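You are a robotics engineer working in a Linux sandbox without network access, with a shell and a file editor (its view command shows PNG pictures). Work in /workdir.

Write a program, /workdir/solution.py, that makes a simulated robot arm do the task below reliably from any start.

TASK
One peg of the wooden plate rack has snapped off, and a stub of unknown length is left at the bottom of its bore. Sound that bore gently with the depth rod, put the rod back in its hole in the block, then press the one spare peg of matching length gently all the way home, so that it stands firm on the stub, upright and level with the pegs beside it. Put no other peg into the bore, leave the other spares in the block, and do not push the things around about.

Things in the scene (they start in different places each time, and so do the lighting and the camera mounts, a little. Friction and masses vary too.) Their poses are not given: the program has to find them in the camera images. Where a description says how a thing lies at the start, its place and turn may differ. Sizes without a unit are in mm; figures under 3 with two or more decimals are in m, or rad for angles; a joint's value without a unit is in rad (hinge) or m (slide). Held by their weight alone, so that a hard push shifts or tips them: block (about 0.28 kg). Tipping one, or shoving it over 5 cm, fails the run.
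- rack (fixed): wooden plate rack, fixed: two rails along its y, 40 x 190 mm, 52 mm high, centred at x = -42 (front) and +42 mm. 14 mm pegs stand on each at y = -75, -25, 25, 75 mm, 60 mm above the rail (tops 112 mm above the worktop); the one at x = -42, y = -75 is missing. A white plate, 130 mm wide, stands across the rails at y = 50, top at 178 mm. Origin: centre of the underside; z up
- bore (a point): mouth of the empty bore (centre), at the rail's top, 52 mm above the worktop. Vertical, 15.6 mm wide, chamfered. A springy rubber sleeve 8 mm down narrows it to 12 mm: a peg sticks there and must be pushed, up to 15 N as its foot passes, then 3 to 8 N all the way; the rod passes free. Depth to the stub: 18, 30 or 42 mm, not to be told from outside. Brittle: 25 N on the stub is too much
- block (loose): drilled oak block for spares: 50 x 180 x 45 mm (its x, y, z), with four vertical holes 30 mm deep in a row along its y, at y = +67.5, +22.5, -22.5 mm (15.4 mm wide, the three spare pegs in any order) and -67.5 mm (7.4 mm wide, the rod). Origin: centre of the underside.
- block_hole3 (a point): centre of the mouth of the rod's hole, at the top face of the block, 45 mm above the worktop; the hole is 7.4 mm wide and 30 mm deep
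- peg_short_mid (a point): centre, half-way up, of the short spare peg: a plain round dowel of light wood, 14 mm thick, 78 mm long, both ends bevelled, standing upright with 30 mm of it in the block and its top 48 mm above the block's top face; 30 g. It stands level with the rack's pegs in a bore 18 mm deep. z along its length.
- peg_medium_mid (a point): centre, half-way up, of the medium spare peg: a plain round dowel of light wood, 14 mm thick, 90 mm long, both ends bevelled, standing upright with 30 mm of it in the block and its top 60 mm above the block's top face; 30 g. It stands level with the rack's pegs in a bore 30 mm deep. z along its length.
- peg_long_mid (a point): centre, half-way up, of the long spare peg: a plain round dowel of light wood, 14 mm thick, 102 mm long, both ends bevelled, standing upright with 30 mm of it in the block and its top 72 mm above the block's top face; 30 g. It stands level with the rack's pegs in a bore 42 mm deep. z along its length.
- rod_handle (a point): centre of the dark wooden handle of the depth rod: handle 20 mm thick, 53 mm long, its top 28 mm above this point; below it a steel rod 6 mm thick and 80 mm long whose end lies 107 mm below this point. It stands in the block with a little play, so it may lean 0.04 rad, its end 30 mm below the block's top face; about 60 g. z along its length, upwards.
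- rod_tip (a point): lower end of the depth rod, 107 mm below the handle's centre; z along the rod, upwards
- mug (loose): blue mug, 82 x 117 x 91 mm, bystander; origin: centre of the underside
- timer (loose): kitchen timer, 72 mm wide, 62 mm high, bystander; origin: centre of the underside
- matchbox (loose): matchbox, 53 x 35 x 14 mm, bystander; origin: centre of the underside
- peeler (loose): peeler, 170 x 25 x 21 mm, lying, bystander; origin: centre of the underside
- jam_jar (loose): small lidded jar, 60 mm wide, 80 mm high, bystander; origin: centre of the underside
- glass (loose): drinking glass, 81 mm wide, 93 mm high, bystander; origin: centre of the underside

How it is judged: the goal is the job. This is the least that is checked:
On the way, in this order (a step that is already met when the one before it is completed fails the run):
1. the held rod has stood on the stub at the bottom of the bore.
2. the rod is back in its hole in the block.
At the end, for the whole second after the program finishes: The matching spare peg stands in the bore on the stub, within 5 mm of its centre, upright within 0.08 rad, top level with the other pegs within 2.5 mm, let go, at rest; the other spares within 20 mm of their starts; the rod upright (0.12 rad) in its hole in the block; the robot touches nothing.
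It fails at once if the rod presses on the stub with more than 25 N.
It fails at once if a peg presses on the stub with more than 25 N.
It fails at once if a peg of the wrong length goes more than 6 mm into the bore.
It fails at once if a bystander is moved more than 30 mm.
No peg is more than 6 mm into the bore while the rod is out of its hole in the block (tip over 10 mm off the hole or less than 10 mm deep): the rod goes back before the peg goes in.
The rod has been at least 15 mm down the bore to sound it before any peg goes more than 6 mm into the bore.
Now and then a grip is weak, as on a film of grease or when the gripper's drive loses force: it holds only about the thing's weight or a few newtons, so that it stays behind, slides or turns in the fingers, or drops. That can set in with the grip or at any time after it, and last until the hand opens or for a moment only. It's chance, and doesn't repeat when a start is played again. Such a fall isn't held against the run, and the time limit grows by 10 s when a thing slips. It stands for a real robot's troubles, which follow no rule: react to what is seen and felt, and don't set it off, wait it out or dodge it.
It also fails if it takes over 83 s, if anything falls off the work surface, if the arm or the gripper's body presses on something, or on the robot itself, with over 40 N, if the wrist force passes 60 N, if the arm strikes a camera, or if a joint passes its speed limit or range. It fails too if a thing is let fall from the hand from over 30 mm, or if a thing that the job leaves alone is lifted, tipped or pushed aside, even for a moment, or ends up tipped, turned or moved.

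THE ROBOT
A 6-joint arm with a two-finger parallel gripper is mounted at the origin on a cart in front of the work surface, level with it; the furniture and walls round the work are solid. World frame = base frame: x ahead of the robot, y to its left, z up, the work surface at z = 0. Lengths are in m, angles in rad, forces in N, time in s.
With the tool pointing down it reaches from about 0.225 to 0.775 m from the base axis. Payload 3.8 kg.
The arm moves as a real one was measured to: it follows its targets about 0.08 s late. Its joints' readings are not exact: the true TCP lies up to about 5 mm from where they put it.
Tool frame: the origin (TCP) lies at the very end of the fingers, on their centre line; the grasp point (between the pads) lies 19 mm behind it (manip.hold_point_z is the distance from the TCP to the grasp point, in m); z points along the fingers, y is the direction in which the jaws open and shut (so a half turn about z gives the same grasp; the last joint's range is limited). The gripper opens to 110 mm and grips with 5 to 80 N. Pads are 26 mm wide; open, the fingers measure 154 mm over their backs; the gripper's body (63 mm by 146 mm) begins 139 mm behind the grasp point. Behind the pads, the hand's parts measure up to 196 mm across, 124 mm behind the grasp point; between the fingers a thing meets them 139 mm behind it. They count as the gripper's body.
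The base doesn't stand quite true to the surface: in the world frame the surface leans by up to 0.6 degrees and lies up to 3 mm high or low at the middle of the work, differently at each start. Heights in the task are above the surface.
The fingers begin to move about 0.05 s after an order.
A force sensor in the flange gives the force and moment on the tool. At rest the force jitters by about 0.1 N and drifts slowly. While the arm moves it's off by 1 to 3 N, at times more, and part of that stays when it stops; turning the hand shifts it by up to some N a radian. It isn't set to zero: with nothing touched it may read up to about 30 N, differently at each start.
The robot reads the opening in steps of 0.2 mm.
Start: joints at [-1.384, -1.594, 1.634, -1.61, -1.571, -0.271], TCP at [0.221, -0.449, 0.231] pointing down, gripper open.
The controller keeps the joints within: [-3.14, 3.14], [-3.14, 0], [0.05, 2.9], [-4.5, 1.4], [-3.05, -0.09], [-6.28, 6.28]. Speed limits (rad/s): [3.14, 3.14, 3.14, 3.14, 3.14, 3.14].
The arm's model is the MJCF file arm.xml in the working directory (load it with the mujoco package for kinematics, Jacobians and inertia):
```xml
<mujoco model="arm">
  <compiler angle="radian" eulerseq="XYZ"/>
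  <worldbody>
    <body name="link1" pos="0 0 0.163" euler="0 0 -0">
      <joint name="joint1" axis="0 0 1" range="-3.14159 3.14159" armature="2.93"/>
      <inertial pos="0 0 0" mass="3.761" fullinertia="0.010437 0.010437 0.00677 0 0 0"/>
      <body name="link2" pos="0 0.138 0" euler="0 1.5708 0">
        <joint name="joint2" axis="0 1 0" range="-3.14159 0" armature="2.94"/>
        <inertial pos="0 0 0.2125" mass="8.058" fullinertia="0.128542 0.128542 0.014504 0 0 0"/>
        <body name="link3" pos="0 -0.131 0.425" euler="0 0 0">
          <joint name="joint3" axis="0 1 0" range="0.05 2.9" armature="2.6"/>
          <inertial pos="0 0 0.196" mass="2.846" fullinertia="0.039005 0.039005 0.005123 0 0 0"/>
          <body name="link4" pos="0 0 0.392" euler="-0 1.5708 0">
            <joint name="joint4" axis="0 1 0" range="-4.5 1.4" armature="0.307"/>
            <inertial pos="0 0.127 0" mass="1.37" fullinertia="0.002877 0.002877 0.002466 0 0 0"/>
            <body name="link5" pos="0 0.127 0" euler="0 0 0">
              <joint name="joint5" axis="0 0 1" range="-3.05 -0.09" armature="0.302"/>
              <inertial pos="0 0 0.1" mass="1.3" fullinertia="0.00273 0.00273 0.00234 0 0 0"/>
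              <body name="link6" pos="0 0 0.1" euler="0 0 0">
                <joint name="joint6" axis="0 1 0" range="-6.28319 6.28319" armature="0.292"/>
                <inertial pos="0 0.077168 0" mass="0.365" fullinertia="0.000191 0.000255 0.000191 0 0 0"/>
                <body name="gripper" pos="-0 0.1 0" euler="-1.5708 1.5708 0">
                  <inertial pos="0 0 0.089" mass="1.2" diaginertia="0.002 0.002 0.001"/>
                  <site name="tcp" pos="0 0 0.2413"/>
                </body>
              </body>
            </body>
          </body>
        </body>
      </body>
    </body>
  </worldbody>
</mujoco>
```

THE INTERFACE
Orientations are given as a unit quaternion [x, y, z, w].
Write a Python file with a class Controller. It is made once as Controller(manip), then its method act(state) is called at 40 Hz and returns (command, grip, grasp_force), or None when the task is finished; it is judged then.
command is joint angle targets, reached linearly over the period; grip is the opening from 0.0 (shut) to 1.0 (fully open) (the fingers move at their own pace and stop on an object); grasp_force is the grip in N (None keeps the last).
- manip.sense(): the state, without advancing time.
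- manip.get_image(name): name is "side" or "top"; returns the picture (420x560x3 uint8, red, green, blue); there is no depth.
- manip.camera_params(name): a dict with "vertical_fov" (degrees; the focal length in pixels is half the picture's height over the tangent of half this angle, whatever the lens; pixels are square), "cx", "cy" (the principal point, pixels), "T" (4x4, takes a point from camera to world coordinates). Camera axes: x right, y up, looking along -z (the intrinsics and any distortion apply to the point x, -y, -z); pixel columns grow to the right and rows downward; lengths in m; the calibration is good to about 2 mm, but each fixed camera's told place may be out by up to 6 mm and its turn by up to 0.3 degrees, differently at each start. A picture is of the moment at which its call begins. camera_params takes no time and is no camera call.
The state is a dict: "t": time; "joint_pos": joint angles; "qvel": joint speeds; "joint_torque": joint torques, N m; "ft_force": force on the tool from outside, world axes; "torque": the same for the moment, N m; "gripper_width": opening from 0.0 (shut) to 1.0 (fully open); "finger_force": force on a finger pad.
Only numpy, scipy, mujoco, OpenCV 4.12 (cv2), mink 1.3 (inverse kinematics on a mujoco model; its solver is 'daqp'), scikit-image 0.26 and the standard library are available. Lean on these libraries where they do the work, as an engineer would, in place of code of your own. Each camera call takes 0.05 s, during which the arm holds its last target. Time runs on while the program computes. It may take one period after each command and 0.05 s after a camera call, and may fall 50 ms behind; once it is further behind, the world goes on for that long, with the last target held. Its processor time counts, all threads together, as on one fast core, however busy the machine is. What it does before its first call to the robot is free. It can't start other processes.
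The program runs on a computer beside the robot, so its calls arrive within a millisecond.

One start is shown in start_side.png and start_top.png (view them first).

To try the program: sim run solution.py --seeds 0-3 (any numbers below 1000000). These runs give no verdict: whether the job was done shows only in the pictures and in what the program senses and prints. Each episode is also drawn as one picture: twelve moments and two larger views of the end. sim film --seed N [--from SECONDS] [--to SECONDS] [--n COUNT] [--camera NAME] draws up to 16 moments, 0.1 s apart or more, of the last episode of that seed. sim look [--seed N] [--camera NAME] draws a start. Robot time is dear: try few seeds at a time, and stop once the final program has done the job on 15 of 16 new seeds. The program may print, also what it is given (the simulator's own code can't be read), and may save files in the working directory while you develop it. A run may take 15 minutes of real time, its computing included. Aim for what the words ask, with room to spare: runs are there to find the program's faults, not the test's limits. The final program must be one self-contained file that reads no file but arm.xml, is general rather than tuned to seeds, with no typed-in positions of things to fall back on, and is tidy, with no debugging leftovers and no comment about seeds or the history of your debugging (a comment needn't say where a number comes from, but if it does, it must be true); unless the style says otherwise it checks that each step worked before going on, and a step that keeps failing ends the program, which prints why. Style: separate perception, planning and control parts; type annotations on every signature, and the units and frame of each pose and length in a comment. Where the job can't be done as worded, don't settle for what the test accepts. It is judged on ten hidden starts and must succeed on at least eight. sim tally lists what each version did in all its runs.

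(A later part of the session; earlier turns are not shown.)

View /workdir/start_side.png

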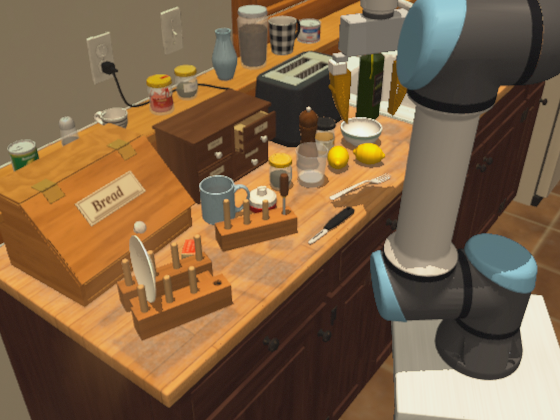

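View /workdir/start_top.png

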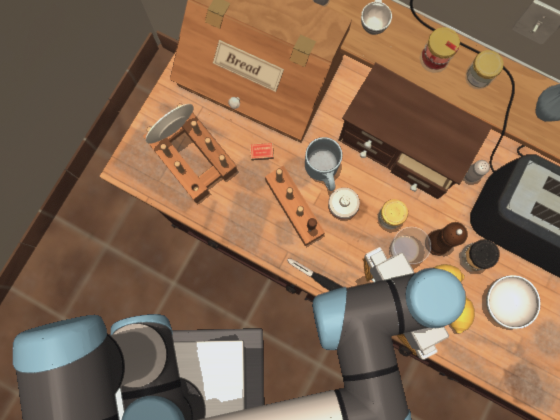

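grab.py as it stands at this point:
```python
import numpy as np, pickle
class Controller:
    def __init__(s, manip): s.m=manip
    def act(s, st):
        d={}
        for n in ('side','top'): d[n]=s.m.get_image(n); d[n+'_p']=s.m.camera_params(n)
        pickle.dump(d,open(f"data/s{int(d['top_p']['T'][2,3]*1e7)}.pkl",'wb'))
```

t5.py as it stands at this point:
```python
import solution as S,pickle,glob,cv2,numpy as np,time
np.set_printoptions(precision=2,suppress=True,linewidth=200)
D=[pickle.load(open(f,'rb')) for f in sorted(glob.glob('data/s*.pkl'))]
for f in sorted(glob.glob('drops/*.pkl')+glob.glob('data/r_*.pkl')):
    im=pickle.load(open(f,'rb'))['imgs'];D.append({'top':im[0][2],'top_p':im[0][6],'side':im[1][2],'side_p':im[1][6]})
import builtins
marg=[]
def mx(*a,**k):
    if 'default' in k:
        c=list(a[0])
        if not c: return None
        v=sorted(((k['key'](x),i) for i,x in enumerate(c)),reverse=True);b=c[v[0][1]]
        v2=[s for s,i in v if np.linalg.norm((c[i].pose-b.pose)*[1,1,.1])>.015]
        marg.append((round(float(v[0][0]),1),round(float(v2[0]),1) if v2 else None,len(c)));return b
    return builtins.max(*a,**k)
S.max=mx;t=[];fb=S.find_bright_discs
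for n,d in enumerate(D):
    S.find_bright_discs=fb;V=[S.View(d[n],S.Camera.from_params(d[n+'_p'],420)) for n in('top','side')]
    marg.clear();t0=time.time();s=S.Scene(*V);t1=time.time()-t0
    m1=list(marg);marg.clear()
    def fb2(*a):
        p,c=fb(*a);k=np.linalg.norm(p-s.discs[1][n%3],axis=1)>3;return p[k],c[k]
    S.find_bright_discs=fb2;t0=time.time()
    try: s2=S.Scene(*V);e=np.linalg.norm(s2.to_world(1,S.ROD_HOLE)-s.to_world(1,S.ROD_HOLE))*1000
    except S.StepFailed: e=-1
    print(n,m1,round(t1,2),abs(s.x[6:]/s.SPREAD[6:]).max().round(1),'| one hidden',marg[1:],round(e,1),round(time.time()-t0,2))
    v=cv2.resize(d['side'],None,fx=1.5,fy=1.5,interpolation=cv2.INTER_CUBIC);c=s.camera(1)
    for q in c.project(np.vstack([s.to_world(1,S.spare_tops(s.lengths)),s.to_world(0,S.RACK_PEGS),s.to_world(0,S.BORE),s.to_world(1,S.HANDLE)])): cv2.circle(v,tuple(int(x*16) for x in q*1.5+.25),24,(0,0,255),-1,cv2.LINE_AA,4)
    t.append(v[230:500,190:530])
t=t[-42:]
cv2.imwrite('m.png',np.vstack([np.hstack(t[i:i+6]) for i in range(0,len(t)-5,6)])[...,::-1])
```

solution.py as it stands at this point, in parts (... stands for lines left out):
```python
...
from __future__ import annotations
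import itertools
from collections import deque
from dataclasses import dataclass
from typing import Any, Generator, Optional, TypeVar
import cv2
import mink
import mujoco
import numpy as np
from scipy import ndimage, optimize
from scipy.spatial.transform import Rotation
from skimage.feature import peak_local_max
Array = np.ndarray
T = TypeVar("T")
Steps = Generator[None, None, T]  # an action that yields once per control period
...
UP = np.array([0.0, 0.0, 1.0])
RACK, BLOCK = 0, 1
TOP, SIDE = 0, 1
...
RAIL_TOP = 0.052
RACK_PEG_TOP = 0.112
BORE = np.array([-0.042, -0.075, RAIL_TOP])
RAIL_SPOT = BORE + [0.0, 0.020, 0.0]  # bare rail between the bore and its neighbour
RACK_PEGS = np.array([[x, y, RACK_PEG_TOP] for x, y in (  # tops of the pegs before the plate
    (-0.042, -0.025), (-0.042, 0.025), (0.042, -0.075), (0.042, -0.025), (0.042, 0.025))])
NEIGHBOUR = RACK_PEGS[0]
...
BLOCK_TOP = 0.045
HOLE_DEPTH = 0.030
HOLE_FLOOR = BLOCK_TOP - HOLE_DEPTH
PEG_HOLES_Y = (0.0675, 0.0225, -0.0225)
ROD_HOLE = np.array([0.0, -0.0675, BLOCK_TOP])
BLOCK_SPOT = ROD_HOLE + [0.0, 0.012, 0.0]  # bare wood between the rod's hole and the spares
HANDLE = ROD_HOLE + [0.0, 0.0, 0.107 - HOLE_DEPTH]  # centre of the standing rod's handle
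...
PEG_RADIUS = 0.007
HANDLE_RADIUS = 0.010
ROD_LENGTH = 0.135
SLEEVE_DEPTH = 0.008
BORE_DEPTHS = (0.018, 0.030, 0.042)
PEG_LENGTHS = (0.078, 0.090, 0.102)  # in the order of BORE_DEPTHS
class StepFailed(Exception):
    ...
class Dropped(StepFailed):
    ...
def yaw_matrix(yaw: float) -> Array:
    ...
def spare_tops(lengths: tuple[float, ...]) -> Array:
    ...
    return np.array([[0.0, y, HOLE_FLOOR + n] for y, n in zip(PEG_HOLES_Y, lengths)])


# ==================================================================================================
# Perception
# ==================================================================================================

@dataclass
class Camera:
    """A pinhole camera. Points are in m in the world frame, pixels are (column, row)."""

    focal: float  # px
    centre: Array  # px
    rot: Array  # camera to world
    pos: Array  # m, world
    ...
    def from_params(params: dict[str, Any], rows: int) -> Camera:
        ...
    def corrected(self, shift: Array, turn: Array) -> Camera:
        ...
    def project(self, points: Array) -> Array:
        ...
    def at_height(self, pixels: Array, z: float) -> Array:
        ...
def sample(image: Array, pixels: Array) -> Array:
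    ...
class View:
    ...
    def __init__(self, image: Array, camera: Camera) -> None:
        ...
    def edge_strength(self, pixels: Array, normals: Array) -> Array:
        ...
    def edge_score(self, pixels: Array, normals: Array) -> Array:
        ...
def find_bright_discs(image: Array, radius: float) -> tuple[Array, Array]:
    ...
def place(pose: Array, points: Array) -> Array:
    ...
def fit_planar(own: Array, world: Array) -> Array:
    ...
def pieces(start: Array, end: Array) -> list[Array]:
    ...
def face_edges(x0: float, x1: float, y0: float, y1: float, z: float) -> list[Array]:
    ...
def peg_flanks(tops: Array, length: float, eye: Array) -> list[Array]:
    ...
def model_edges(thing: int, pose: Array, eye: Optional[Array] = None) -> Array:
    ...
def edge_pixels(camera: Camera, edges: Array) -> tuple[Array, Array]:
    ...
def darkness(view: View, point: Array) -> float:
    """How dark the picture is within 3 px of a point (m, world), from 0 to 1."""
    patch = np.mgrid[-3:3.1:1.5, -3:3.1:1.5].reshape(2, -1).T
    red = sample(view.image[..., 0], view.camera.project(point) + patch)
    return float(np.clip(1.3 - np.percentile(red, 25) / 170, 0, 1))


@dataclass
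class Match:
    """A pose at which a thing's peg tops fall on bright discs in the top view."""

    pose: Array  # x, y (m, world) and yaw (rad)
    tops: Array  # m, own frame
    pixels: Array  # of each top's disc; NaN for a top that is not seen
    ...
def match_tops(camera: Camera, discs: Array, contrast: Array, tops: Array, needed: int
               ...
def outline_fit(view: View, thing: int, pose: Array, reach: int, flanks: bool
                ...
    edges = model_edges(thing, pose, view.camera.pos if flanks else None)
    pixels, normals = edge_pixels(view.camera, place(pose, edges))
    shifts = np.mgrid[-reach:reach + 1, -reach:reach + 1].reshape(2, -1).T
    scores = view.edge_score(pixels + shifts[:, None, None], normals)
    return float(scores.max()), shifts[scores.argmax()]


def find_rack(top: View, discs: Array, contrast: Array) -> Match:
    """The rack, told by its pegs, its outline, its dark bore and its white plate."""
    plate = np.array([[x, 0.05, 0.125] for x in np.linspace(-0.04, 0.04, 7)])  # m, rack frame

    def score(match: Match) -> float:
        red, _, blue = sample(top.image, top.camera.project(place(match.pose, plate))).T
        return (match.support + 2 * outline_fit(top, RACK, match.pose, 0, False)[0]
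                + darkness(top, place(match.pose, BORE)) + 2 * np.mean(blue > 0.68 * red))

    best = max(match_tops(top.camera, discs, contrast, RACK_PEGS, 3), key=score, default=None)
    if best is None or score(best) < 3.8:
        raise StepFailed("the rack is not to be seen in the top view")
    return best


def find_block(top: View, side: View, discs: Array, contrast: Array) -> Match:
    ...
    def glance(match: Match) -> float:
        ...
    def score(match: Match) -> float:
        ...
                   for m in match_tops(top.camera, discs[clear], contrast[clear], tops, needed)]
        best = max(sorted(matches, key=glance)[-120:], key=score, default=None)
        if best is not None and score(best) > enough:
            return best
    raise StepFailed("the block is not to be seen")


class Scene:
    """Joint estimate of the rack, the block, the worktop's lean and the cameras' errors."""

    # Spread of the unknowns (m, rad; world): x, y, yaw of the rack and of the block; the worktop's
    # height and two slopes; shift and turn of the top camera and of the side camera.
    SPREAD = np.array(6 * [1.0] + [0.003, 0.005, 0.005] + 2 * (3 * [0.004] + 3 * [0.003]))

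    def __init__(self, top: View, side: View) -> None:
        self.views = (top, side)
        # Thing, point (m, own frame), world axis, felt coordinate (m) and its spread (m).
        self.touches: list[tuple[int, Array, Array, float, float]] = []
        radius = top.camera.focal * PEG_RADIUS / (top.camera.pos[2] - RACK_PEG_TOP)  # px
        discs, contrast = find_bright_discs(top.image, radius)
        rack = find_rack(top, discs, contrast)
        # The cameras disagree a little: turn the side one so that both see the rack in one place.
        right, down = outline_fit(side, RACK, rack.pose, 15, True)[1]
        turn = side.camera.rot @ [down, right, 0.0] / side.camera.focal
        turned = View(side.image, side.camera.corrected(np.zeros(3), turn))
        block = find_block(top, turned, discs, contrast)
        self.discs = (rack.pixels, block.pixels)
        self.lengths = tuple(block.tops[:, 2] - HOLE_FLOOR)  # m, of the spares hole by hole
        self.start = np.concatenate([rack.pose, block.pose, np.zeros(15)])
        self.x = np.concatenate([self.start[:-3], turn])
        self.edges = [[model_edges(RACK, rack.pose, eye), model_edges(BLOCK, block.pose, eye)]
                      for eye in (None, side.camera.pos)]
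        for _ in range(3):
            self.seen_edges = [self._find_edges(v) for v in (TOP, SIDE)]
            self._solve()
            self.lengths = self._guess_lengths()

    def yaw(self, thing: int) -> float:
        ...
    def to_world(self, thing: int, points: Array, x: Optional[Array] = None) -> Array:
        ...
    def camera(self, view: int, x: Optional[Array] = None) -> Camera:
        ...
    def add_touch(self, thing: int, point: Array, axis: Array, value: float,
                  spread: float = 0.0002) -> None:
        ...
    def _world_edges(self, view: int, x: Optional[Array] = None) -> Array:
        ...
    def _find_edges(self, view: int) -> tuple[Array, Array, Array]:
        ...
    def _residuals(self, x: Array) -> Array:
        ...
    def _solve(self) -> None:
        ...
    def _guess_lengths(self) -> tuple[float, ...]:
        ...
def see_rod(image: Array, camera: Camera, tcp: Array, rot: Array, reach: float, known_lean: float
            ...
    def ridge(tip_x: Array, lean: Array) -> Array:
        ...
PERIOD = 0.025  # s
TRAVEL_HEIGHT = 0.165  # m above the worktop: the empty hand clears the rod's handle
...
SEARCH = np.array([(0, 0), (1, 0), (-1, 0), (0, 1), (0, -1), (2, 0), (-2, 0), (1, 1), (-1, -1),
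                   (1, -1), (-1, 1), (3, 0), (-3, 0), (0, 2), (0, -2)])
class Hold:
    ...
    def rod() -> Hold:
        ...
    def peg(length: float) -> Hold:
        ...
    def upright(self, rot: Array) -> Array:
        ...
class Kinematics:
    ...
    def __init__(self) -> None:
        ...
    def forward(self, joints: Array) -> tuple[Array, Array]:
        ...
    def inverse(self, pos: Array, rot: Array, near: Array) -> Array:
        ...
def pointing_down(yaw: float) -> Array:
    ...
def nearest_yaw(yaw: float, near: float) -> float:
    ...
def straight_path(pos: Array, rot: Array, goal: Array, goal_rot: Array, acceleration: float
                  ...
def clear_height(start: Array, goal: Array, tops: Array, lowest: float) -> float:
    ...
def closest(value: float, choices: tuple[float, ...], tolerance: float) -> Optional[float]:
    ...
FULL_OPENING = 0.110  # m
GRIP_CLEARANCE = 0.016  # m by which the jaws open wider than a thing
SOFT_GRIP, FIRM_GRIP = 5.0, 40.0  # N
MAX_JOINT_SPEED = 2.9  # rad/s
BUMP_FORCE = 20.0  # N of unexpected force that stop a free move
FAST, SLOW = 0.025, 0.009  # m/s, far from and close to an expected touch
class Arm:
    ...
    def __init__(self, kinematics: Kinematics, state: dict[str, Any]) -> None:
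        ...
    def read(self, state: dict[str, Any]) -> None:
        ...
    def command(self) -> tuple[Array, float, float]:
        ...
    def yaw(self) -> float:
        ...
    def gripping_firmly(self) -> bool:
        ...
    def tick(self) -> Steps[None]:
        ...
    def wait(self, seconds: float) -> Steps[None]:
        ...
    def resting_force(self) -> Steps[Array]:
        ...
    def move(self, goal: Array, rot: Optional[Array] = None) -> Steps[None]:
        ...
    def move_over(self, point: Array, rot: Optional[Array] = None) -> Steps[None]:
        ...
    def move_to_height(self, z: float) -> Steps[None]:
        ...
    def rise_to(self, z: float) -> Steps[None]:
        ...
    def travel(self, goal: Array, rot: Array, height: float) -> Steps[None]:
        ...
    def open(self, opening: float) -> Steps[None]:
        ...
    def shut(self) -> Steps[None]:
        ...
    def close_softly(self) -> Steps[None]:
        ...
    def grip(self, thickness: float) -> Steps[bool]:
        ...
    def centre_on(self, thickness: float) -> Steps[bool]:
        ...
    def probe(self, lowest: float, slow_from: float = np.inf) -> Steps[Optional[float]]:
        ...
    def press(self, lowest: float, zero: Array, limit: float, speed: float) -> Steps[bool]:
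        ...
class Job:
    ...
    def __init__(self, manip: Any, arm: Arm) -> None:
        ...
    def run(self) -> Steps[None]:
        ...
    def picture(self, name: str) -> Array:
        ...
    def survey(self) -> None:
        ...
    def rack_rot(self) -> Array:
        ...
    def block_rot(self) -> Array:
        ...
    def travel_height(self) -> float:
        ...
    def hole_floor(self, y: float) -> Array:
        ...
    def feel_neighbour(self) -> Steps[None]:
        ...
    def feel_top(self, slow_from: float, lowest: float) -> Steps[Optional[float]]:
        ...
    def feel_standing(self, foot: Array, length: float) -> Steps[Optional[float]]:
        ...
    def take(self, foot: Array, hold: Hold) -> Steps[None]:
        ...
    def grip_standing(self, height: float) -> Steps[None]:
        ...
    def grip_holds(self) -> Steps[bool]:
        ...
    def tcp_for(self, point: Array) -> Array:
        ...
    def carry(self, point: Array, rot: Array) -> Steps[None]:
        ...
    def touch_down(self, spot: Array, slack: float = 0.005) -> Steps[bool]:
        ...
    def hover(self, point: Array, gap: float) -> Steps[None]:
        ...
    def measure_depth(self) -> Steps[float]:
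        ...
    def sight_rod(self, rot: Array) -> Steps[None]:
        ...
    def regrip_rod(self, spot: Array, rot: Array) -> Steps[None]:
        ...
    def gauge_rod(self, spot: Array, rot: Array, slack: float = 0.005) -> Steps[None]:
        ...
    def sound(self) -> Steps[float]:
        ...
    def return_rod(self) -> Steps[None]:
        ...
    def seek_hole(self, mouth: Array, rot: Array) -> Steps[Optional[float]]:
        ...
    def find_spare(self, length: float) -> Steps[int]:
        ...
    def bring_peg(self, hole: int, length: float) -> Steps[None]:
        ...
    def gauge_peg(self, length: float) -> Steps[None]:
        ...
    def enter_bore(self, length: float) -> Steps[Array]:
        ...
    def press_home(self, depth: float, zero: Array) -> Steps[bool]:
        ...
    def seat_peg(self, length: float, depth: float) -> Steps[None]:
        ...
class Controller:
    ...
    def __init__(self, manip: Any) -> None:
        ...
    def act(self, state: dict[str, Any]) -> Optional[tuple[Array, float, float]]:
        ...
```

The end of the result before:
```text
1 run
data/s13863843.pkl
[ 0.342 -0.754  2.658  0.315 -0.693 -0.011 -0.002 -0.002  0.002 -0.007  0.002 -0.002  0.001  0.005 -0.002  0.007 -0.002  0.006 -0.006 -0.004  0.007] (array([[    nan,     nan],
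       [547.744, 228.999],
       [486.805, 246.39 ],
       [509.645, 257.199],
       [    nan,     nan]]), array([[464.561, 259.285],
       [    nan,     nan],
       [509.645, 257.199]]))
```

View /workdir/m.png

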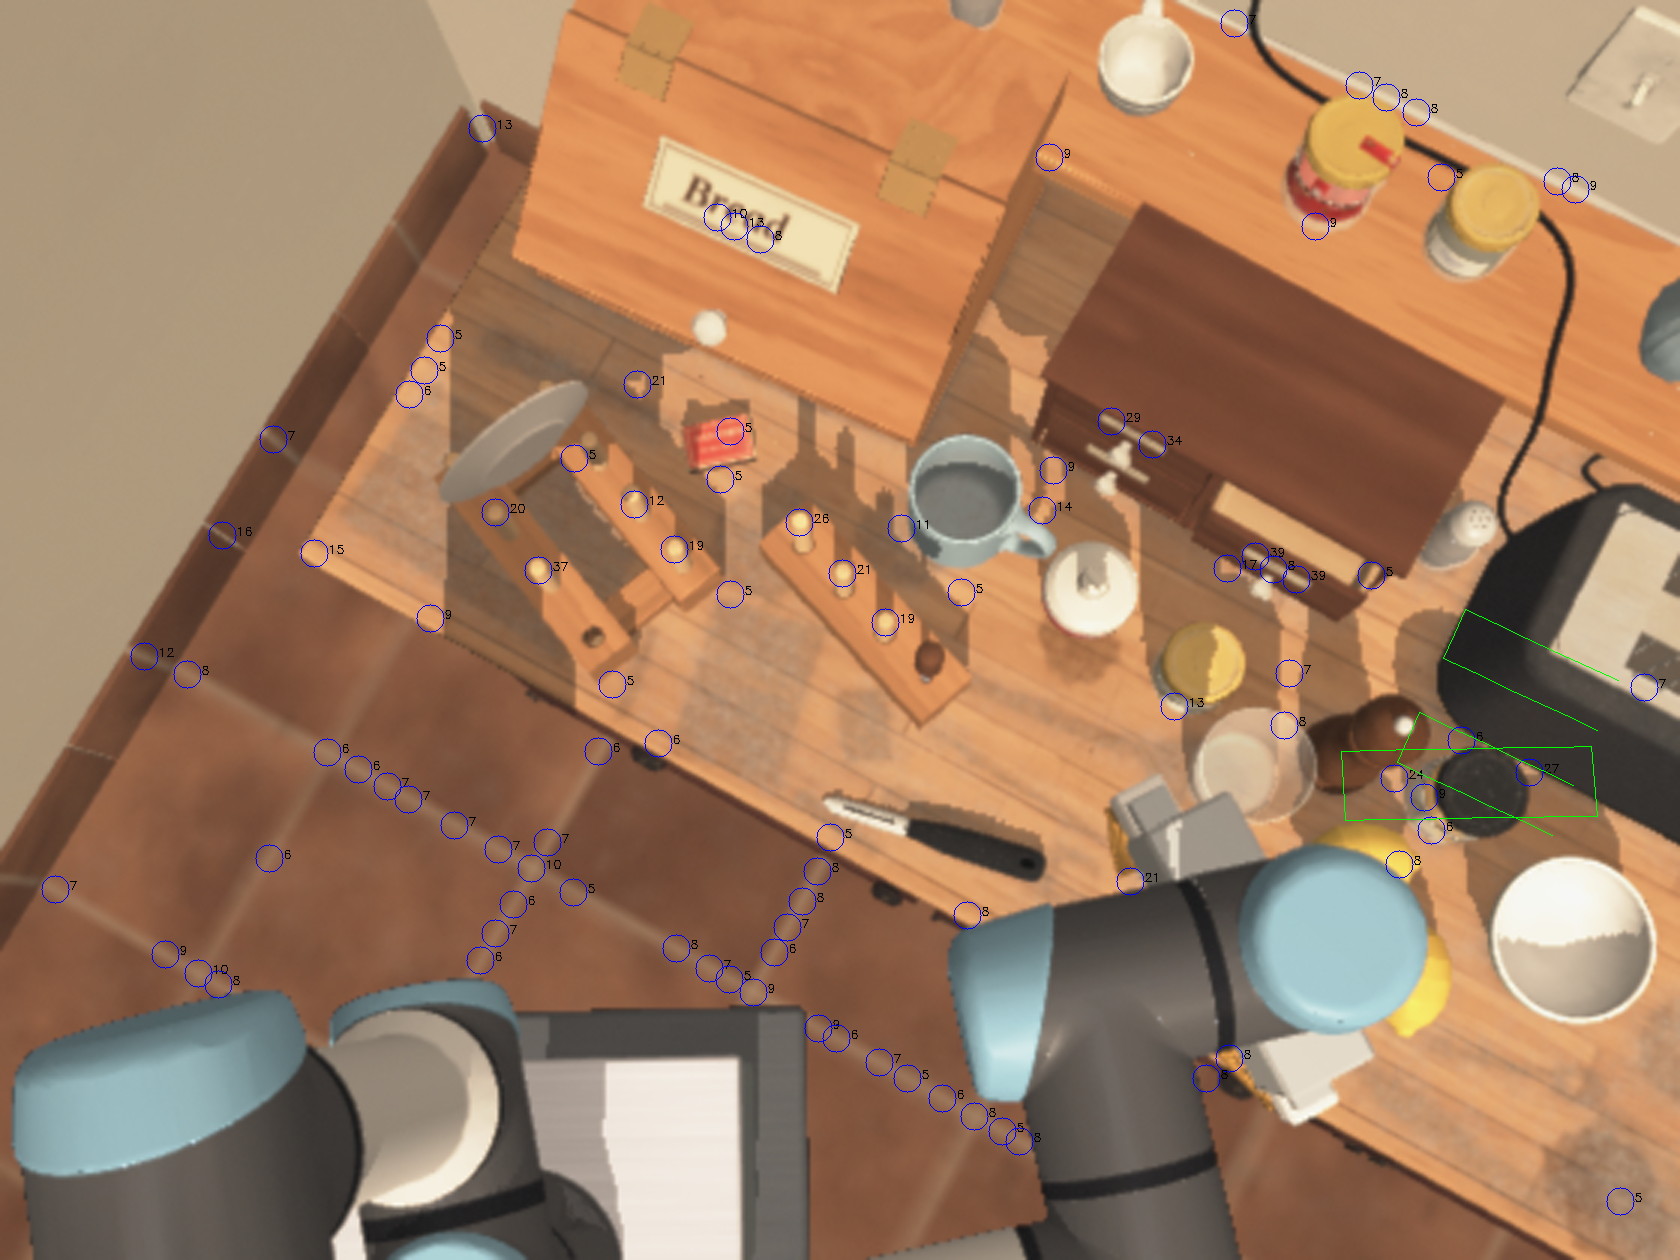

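```bash
cd /workdir; sim run grab.py --seeds 200-235 | tail -1; python - <<'E'
s=open('solution.py').read()
def rep(a,b,n=1):
    global s
    assert s.count(a)==n,(a,s.count(a)); s=s.replace(a,b)
def between(a,b,new):
    global s
    i=s.index(a);j=s.index(b,i) if b else len(s); s=s[:i]+new+s[j:]
between("def find_rack","class Scene:",'''def wood_share(view: View, points: Array) -> float:
    """The share of the points (m, world) at which the picture has the hue of oak, lit or shaded."""
    red, green, blue = sample(view.image, view.camera.project(points)).T
    return float(np.mean((red > 70) & (green > 0.5 * red) & (green < 0.85 * red)
                         & (blue < 0.6 * red)))


def find_rack(top: View, side: View, discs: Array, contrast: Array) -> Match:
    """The rack, told by its pegs, wood, dark bore, white plate and outline in both views."""
    # m, rack frame
    plate = np.array([[x, 0.05, 0.125] for x in np.linspace(-0.04, 0.04, 7)])
    rails = np.array([[x, y, RAIL_TOP] for x in (-0.054, -0.03, 0.03, 0.054)
                      for y in np.linspace(-0.085, 0.015, 5)])

    def glance(match: Match) -> float:
        red, _, blue = sample(top.image, top.camera.project(place(match.pose, plate))).T
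        return (match.support + 2 * outline_fit(top, RACK, match.pose, 0, False)[0]
                + darkness(top, place(match.pose, BORE)) + 2 * np.mean(blue > 0.68 * red)
                + 2 * sum(wood_share(view, place(match.pose, rails)) for view in (top, side)))

    def score(match: Match) -> float:
        return glance(match) + 4 * outline_fit(side, RACK, match.pose, CAMERA_MISMATCH, True)[0]

    matches = match_tops(top.camera, discs, contrast, RACK_PEGS, 3)
    best = max(sorted(matches, key=glance)[-3:], key=score, default=None)
    if best is None or score(best) < 10.0:
        raise StepFailed("the rack is not to be seen")
    return best


def find_block(top: View, side: View, discs: Array, contrast: Array) -> Match:
    """The block, told by its spares, wood, the rod's dark handle and its outline in both views."""
    face = np.array([[x, y, BLOCK_TOP] for x in (-0.018, 0.018)  # m, block frame
                     for y in np.linspace(-0.08, 0.08, 8)])

    def glance(match: Match) -> float:
        return (match.support + darkness(top, place(match.pose, HANDLE + 0.018 * UP))
                + darkness(side, place(match.pose, HANDLE))
                + 2 * sum(wood_share(view, place(match.pose, face)) for view in (top, side)))

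    def score(match: Match) -> float:
        handle = sample(side.image, side.camera.project(place(match.pose, HANDLE)))
        return (glance(match) + float(handle[0] > 1.4 * handle[2])
                + 2 * outline_fit(top, BLOCK, match.pose, 0, False)[0]
                + 4 * outline_fit(side, BLOCK, match.pose, 2, True)[0])

    # Try with all three spares first, then allow for one that a shadow hides.
    for needed, faintest, enough in ((3, 0.0, 10.6), (2, 0.08, 10.0)):
        clear = contrast > faintest
        matches = [m for tops in map(spare_tops, itertools.permutations(PEG_LENGTHS))
                   for m in match_tops(top.camera, discs[clear], contrast[clear], tops, needed)]
        best = max(sorted(matches, key=glance)[-120:], key=score, default=None)
        if best is not None and score(best) > enough:
            return best
    raise StepFailed("the block is not to be seen")


''')
rep("rack = find_rack(top, discs, contrast)","rack = find_rack(top, side, discs, contrast)")
rep("rack.pose, 15, True)","rack.pose, CAMERA_MISMATCH, True)")
rep('''@dataclass
class Camera:''','''CAMERA_MISMATCH = 15  # px by which the side view may be off from what the top view predicts


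@dataclass
class Camera:''')
open('solution.py','w').write(s)
E
sed -i 's/t=t\[-42:\]/t=[t[i] for i in range(len(t)) if i in NEW][:36]/; s/^import builtins/import builtins;OLD=open("before.txt").read().split();NEW=[i for i,f in enumerate(sorted(glob.glob("data\/s*.pkl"))) if f not in OLD]/' t5.py; OMP_NUM_THREADS=1 python t5.py
```

View /workdir/m.png

```text
36 run
0 [(12.9, 9.9, 3), (12.2, 9.1, 10)] 0.6 0.8 | one hidden [(9.1, 8.8, 6), (11.8, 10.7, 120)] 0.1 0.96
1 [(12.5, 9.9, 3), (12.3, 9.5, 10)] 0.51 0.4 | one hidden [(8.9, 8.9, 8), (12.0, 9.1, 120)] 0.4 0.61
2 [(12.2, 9.5, 3), (12.5, 9.2, 8)] 0.38 1.0 | one hidden [(8.8, 8.5, 6), (12.2, 9.6, 120)] 0.3 0.67
3 [(12.0, 9.5, 3), (12.2, 9.8, 10)] 0.37 0.8 | one hidden [(9.5, 9.0, 8), (11.8, 10.1, 84)] 0.5 0.61
4 [(12.3, 9.3, 3), (11.9, 9.3, 8)] 0.39 1.2 | one hidden [(8.8, 8.3, 6), (11.8, 9.1, 120)] 0.1 0.68
5 [(12.5, 9.7, 3), (12.7, 9.9, 14)] 0.4 1.1 | one hidden [(9.4, 9.1, 12), (12.4, 9.6, 108)] 0.4 0.58
6 [(12.1, 9.5, 3), (12.2, 9.8, 12)] 0.39 1.1 | one hidden [(8.9, 8.9, 10), (11.9, 10.3, 120)] 0.2 0.64
7 [(12.3, 9.8, 3), (12.3, 9.7, 16)] 0.4 0.7 | one hidden [(9.0, 7.9, 14), (12.1, 9.5, 120)] 0.3 0.7
8 [(12.2, 9.4, 3), (12.0, 9.8, 8)] 0.51 0.7 | one hidden [(9.7, 8.9, 6), (11.6, 9.7, 114)] 0.1 0.65
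9 [(10.2, 7.5, 3), (11.2, 9.8, 4)] 0.42 0.9 | one hidden [(6.7, 6.5, 2), (11.0, 10.1, 106)] 1.5 0.79
10 [(12.3, 10.0, 3), (12.4, 9.7, 14)] 0.42 0.8 | one hidden [(9.1, 8.9, 12), (12.0, 9.4, 120)] 0.2 0.7
11 [(11.7, 9.3, 3), (10.9, 9.5, 6)] 0.44 0.3 | one hidden [(6.6, 5.2, 4), (10.6, 9.4, 80)] 1.2 0.6
12 [(11.9, 9.1, 3), (12.2, 10.6, 22)] 0.43 1.0 | one hidden [(8.8, 8.7, 20), (12.0, 11.1, 120)] 0.4 0.71
13 [(11.0, 8.4, 3), (10.3, 8.9, 4), (10.3, 9.8, 120)] 0.68 0.5 | one hidden [(8.5, 8.0, 2), (10.0, 9.8, 120)] -1 0.58
14 [(12.6, 10.1, 3), (12.5, 9.1, 6)] 0.38 0.4 | one hidden [(8.7, 8.4, 4), (12.2, 9.5, 102)] 0.4 0.6
15 [(12.1, 9.2, 3), (12.0, 10.1, 6)] 0.4 0.8 | one hidden [(8.7, 7.9, 4), (11.6, 10.8, 64)] 0.2 0.62
16 [(12.1, 10.1, 3), (11.7, 9.3, 6)] 0.47 1.2 | one hidden [(8.7, 8.6, 4), (11.4, 9.2, 120)] 0.1 0.8
17 [(12.7, 9.8, 3), (12.2, 9.4, 8)] 0.39 0.9 | one hidden [(9.2, 9.2, 6), (11.9, 9.3, 80)] 0.4 0.56
18 [(12.4, 9.5, 3), (12.1, 9.4, 4)] 0.39 0.7 | one hidden [(8.4, 8.3, 2), (11.8, 10.5, 96)] 0.2 0.58
19 [(12.5, 9.5, 3), (11.8, 9.1, 8)] 0.39 0.7 | one hidden [(9.1, 8.4, 6), (11.5, 9.1, 76)] 0.1 0.57
20 [(12.2, 9.5, 3), (11.8, 9.6, 6)] 0.37 0.6 | one hidden [(8.4, 8.1, 4), (11.6, 9.4, 90)] 0.2 0.55
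21 [(11.9, 8.7, 3), (11.7, 9.4, 22)] 0.44 0.8 | one hidden [(8.5, 8.5, 20), (11.4, 10.5, 120)] 0.1 0.7
22 [(12.3, 9.4, 3), (12.1, 9.5, 8)] 0.36 0.5 | one hidden [(9.5, 8.9, 6), (11.9, 9.5, 54)] 0.1 0.48
23 [(12.7, 9.8, 3), (12.7, 10.4, 8)] 0.37 0.8 | one hidden [(9.7, 9.2, 6), (12.3, 10.0, 96)] 0.1 0.57
24 [(12.1, 9.4, 3), (11.7, 9.9, 14)] 0.4 1.2 | one hidden [(9.1, 9.0, 12), (11.4, 10.5, 120)] 0.3 0.65
25 [(12.4, 9.5, 3), (12.2, 9.9, 8)] 0.39 0.7 | one hidden [(9.1, 8.7, 4), (11.9, 9.5, 120)] 0.1 0.71
26 [(12.3, 9.7, 3), (11.7, 9.7, 12)] 0.38 1.0 | one hidden [(9.2, 9.0, 10), (9.2, 9.1, 52)] -1 0.42
27 [(12.2, 9.4, 3), (12.1, 9.2, 8)] 0.39 0.8 | one hidden [(8.8, 8.5, 6), (11.8, 9.4, 118)] 0.3 0.63
28 [(12.7, 9.8, 3), (12.5, 9.6, 20)] 0.41 0.8 | one hidden [(9.2, 8.6, 18), (12.2, 9.2, 120)] 0.1 0.65
29 [(12.7, 9.9, 3), (12.4, 10.3, 4)] 0.35 0.6 | one hidden [(9.3, 8.8, 2), (12.1, 10.0, 62)] 0.4 0.47
30 [(12.7, 9.9, 3), (12.1, 9.3, 14)] 0.38 0.9 | one hidden [(8.9, 8.6, 12), (11.8, 10.8, 120)] 0.0 0.65
31 [(12.3, 9.4, 3), (12.0, 9.3, 12)] 0.39 0.6 | one hidden [(9.1, 8.6, 10), (11.7, 9.4, 98)] 0.1 0.58
32 [(12.3, 9.5, 3), (12.1, 9.7, 6)] 0.39 0.6 | one hidden [(8.6, 8.5, 4), (8.8, 8.7, 120)] -1 0.57
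33 [(12.3, 10.0, 3), (12.3, 9.6, 12)] 0.42 0.9 | one hidden [(9.0, 8.9, 10), (11.9, 10.2, 120)] 0.2 0.7
34 [(12.2, 9.6, 3), (12.1, 10.1, 10)] 0.38 0.7 | one hidden [(8.7, 8.1, 6), (8.7, 8.6, 120)] -1 0.54
35 [(12.3, 9.3, 3), (12.2, 9.5, 8)] 0.38 0.8 | one hidden [(8.8, 8.4, 6), (11.8, 9.1, 120)] 0.3 0.62
36 [(11.5, 8.5, 3), (11.9, 10.5, 8)] 0.42 1.2 | one hidden [(8.5, 8.3, 6), (11.5, 10.1, 120)] 2.2 0.7
37 [(12.1, 9.3, 3), (12.1, 9.6, 6)] 0.38 1.3 | one hidden [(8.7, 8.5, 4), (11.9, 9.3, 110)] 0.1 0.61
38 [(12.2, 9.1, 3), (10.9, 8.9, 12)] 0.42 0.6 | one hidden [(8.7, 8.4, 10), (10.5, 8.8, 120)] 1.1 0.69
39 [(12.4, 9.7, 3), (10.1, 9.1, 6), (12.1, 10.6, 120)] 0.7 0.6 | one hidden [] -1 0.03
40 [(12.3, 9.8, 3), (12.1, 9.7, 20)] 0.41 0.6 | one hidden [(8.7, 8.6, 18), (11.8, 9.4, 64)] 0.1 0.56
41 [(12.4, 9.3, 3), (12.2, 9.6, 10)] 0.41 0.6 | one hidden [(8.6, 8.5, 8), (11.8, 9.4, 120)] 0.7 0.71
42 [(12.4, 9.7, 3), (12.2, 9.9, 12)] 0.38 1.1 | one hidden [(9.2, 8.2, 6), (12.0, 9.9, 120)] 0.2 0.65
43 [(12.4, 9.9, 3), (12.7, 9.7, 6)] 0.35 0.9 | one hidden [(8.7, 8.6, 4), (12.4, 9.5, 82)] 0.1 0.52
44 [(13.1, 10.1, 3), (12.6, 9.6, 6)] 0.39 1.0 | one hidden [(9.1, 9.0, 4), (12.3, 9.5, 120)] 0.3 0.66
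45 [(12.2, 10.0, 3), (12.1, 10.0, 6)] 0.37 1.1 | one hidden [(10.0, 9.3, 4), (11.8, 10.0, 88)] 0.5 0.57
46 [(12.4, 9.7, 3), (12.0, 9.3, 10)] 0.4 1.1 | one hidden [(9.3, 8.7, 8), (11.7, 9.3, 120)] 0.1 0.73
47 [(12.5, 9.4, 3), (11.8, 9.9, 14)] 0.39 0.9 | one hidden [(8.6, 8.5, 10), (11.6, 9.6, 120)] 0.3 0.62
48 [(12.6, 9.6, 3), (12.0, 10.1, 8)] 0.34 0.5 | one hidden [(9.1, 8.8, 6), (11.7, 10.2, 94)] 0.3 0.53
49 [(12.2, 9.4, 3), (11.7, 10.1, 4)] 0.37 0.8 | one hidden [(8.1, 7.6, 2), (11.4, 9.8, 120)] 0.2 0.63
50 [(12.3, 9.5, 3), (12.0, 9.5, 24)] 0.42 0.9 | one hidden [(8.8, 8.6, 22), (11.7, 9.8, 120)] 0.1 0.69
51 [(12.1, 8.8, 3), (11.6, 9.9, 6)] 0.38 0.8 | one hidden [(8.3, 8.1, 4), (11.3, 9.6, 120)] 0.1 0.63
52 [(12.0, 9.0, 3), (11.9, 9.5, 6)] 0.37 0.5 | one hidden [(8.1, 7.7, 4), (11.6, 9.2, 68)] 0.2 0.5
53 [(12.4, 9.5, 3), (12.2, 10.5, 16)] 0.41 0.6 | one hidden [(9.0, 8.7, 14), (11.9, 10.2, 120)] 0.3 0.66
54 [(13.1, 10.4, 3), (12.1, 9.6, 8)] 0.42 1.3 | one hidden [(9.0, 8.4, 4), (11.8, 9.6, 120)] 0.2 0.68
55 [(12.2, 9.3, 3), (12.5, 10.1, 16)] 0.44 1.2 | one hidden [(9.1, 8.9, 14), (12.2, 9.9, 120)] 0.0 0.76
56 [(12.3, 9.6, 3), (11.8, 9.8, 8)] 0.36 0.6 | one hidden [(9.0, 8.9, 6), (11.5, 9.5, 90)] 0.3 0.58
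57 [(12.3, 9.5, 3), (12.1, 9.4, 10)] 0.39 0.5 | one hidden [(8.9, 8.3, 8), (11.8, 10.9, 86)] 0.1 0.6
58 [(12.1, 9.5, 3), (12.2, 9.5, 14)] 0.41 0.6 | one hidden [(9.5, 9.0, 12), (11.9, 9.5, 56)] 0.2 0.54
59 [(12.3, 9.6, 3), (12.3, 9.0, 8)] 0.42 0.8 | one hidden [(8.8, 8.6, 6), (12.0, 9.2, 120)] 0.2 0.72
60 [(12.4, 9.0, 3), (12.4, 9.2, 4)] 0.55 0.8 | one hidden [(9.1, 8.5, 2), (11.9, 10.3, 116)] 0.7 0.79
61 [(12.4, 9.8, 3), (11.9, 9.1, 8)] 0.58 0.4 | one hidden [(8.4, 8.2, 4), (11.7, 9.0, 120)] 0.1 0.8
62 [(12.2, 9.7, 3), (12.3, 10.0, 8)] 0.43 0.6 | one hidden [(9.3, 8.9, 6), (11.9, 9.7, 120)] 0.6 0.82
63 [(11.6, 8.5, 3), (12.4, 10.2, 8)] 0.41 1.0 | one hidden [(9.0, 8.7, 4), (12.1, 10.2, 54)] 0.1 0.6
64 [(12.2, 9.5, 3), (12.0, 9.4, 10)] 0.41 0.7 | one hidden [(9.0, 8.6, 8), (11.8, 9.1, 120)] 0.1 0.66
65 [(12.0, 9.0, 3), (12.2, 9.2, 14)] 0.45 0.7 | one hidden [(9.2, 9.1, 12), (11.9, 9.6, 90)] 0.2 0.72
66 [(12.1, 9.3, 3), (12.1, 9.2, 8)] 0.48 1.0 | one hidden [(8.4, 8.3, 6), (11.8, 11.0, 120)] 0.1 0.79
67 [(12.9, 10.3, 3), (13.0, 9.9, 8)] 0.39 0.8 | one hidden [(9.5, 9.2, 4), (12.8, 9.6, 70)] 0.1 0.52
68 [(12.6, 9.9, 3), (12.1, 9.3, 6)] 0.36 0.5 | one hidden [(8.7, 8.6, 4), (11.8, 9.7, 76)] 0.3 0.53
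69 [(12.2, 9.4, 3), (11.9, 10.0, 8)] 0.38 0.9 | one hidden [(9.1, 8.6, 6), (11.6, 10.6, 106)] 0.2 0.63
70 [(12.5, 9.9, 3), (12.4, 9.8, 10)] 0.43 0.7 | one hidden [(8.2, 7.1, 8), (12.1, 9.5, 120)] 0.1 0.69
71 [(11.8, 8.8, 3), (11.5, 8.8, 18)] 0.44 1.2 | one hidden [(8.8, 7.8, 16), (11.5, 9.7, 120)] 1.2 0.85
72 [(11.8, 9.0, 3), (11.7, 9.4, 16)] 0.48 0.6 | one hidden [(8.5, 8.4, 14), (11.4, 10.7, 48)] 0.3 0.49
73 [(12.5, 9.7, 3), (11.8, 9.8, 8)] 0.39 0.7 | one hidden [(9.0, 8.7, 6), (11.5, 9.5, 104)] 0.1 0.6
74 [(12.1, None, 3), (11.9, 10.5, 6)] 0.39 0.8 | one hidden [(8.6, 8.2, 4), (11.7, 10.2, 120)] 0.8 0.66
75 [(12.0, 9.8, 3), (12.3, 9.2, 10)] 0.39 0.7 | one hidden [(8.9, 8.8, 6), (12.0, 10.6, 104)] 0.4 0.61
76 [(12.2, 9.9, 3), (12.2, 9.5, 4)] 0.34 0.9 | one hidden [(8.8, 8.6, 2), (11.9, 9.2, 48)] 0.4 0.47
77 [(12.6, 10.3, 3), (12.5, 9.5, 10)] 0.4 0.6 | one hidden [(9.2, 9.1, 8), (12.3, 9.4, 120)] 0.5 0.65
78 [(12.6, 9.7, 3), (12.1, 9.3, 6)] 0.41 1.0 | one hidden [(9.1, 8.1, 4), (11.8, 10.0, 120)] 0.0 0.67
79 [(11.3, 8.2, 3), (11.6, 9.2, 6)] 0.41 0.7 | one hidden [(8.5, 7.0, 2), (11.3, 9.7, 120)] 0.2 0.69
80 [(12.9, 10.0, 3), (12.4, 9.7, 10)] 0.39 1.1 | one hidden [(9.6, 9.5, 8), (12.1, 9.6, 120)] 0.2 0.69
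81 [(12.3, 9.7, 3), (12.0, 10.0, 10)] 0.56 0.8 | one hidden [(9.4, 9.0, 8), (11.8, 10.3, 82)] 0.3 0.8
82 [(12.0, None, 3), (11.6, 9.4, 20)] 0.49 0.6 | one hidden [(8.9, 8.7, 10), (11.3, 8.9, 120)] 0.3 0.87
83 [(12.0, 8.8, 3), (11.9, 9.4, 6)] 0.37 0.6 | one hidden [(9.3, 8.4, 4), (11.6, 9.5, 84)] 0.8 0.56
84 [(12.4, 10.0, 3), (12.4, 10.2, 8)] 0.42 1.1 | one hidden [(9.3, 9.3, 6), (12.1, 11.3, 120)] 0.0 0.7
```

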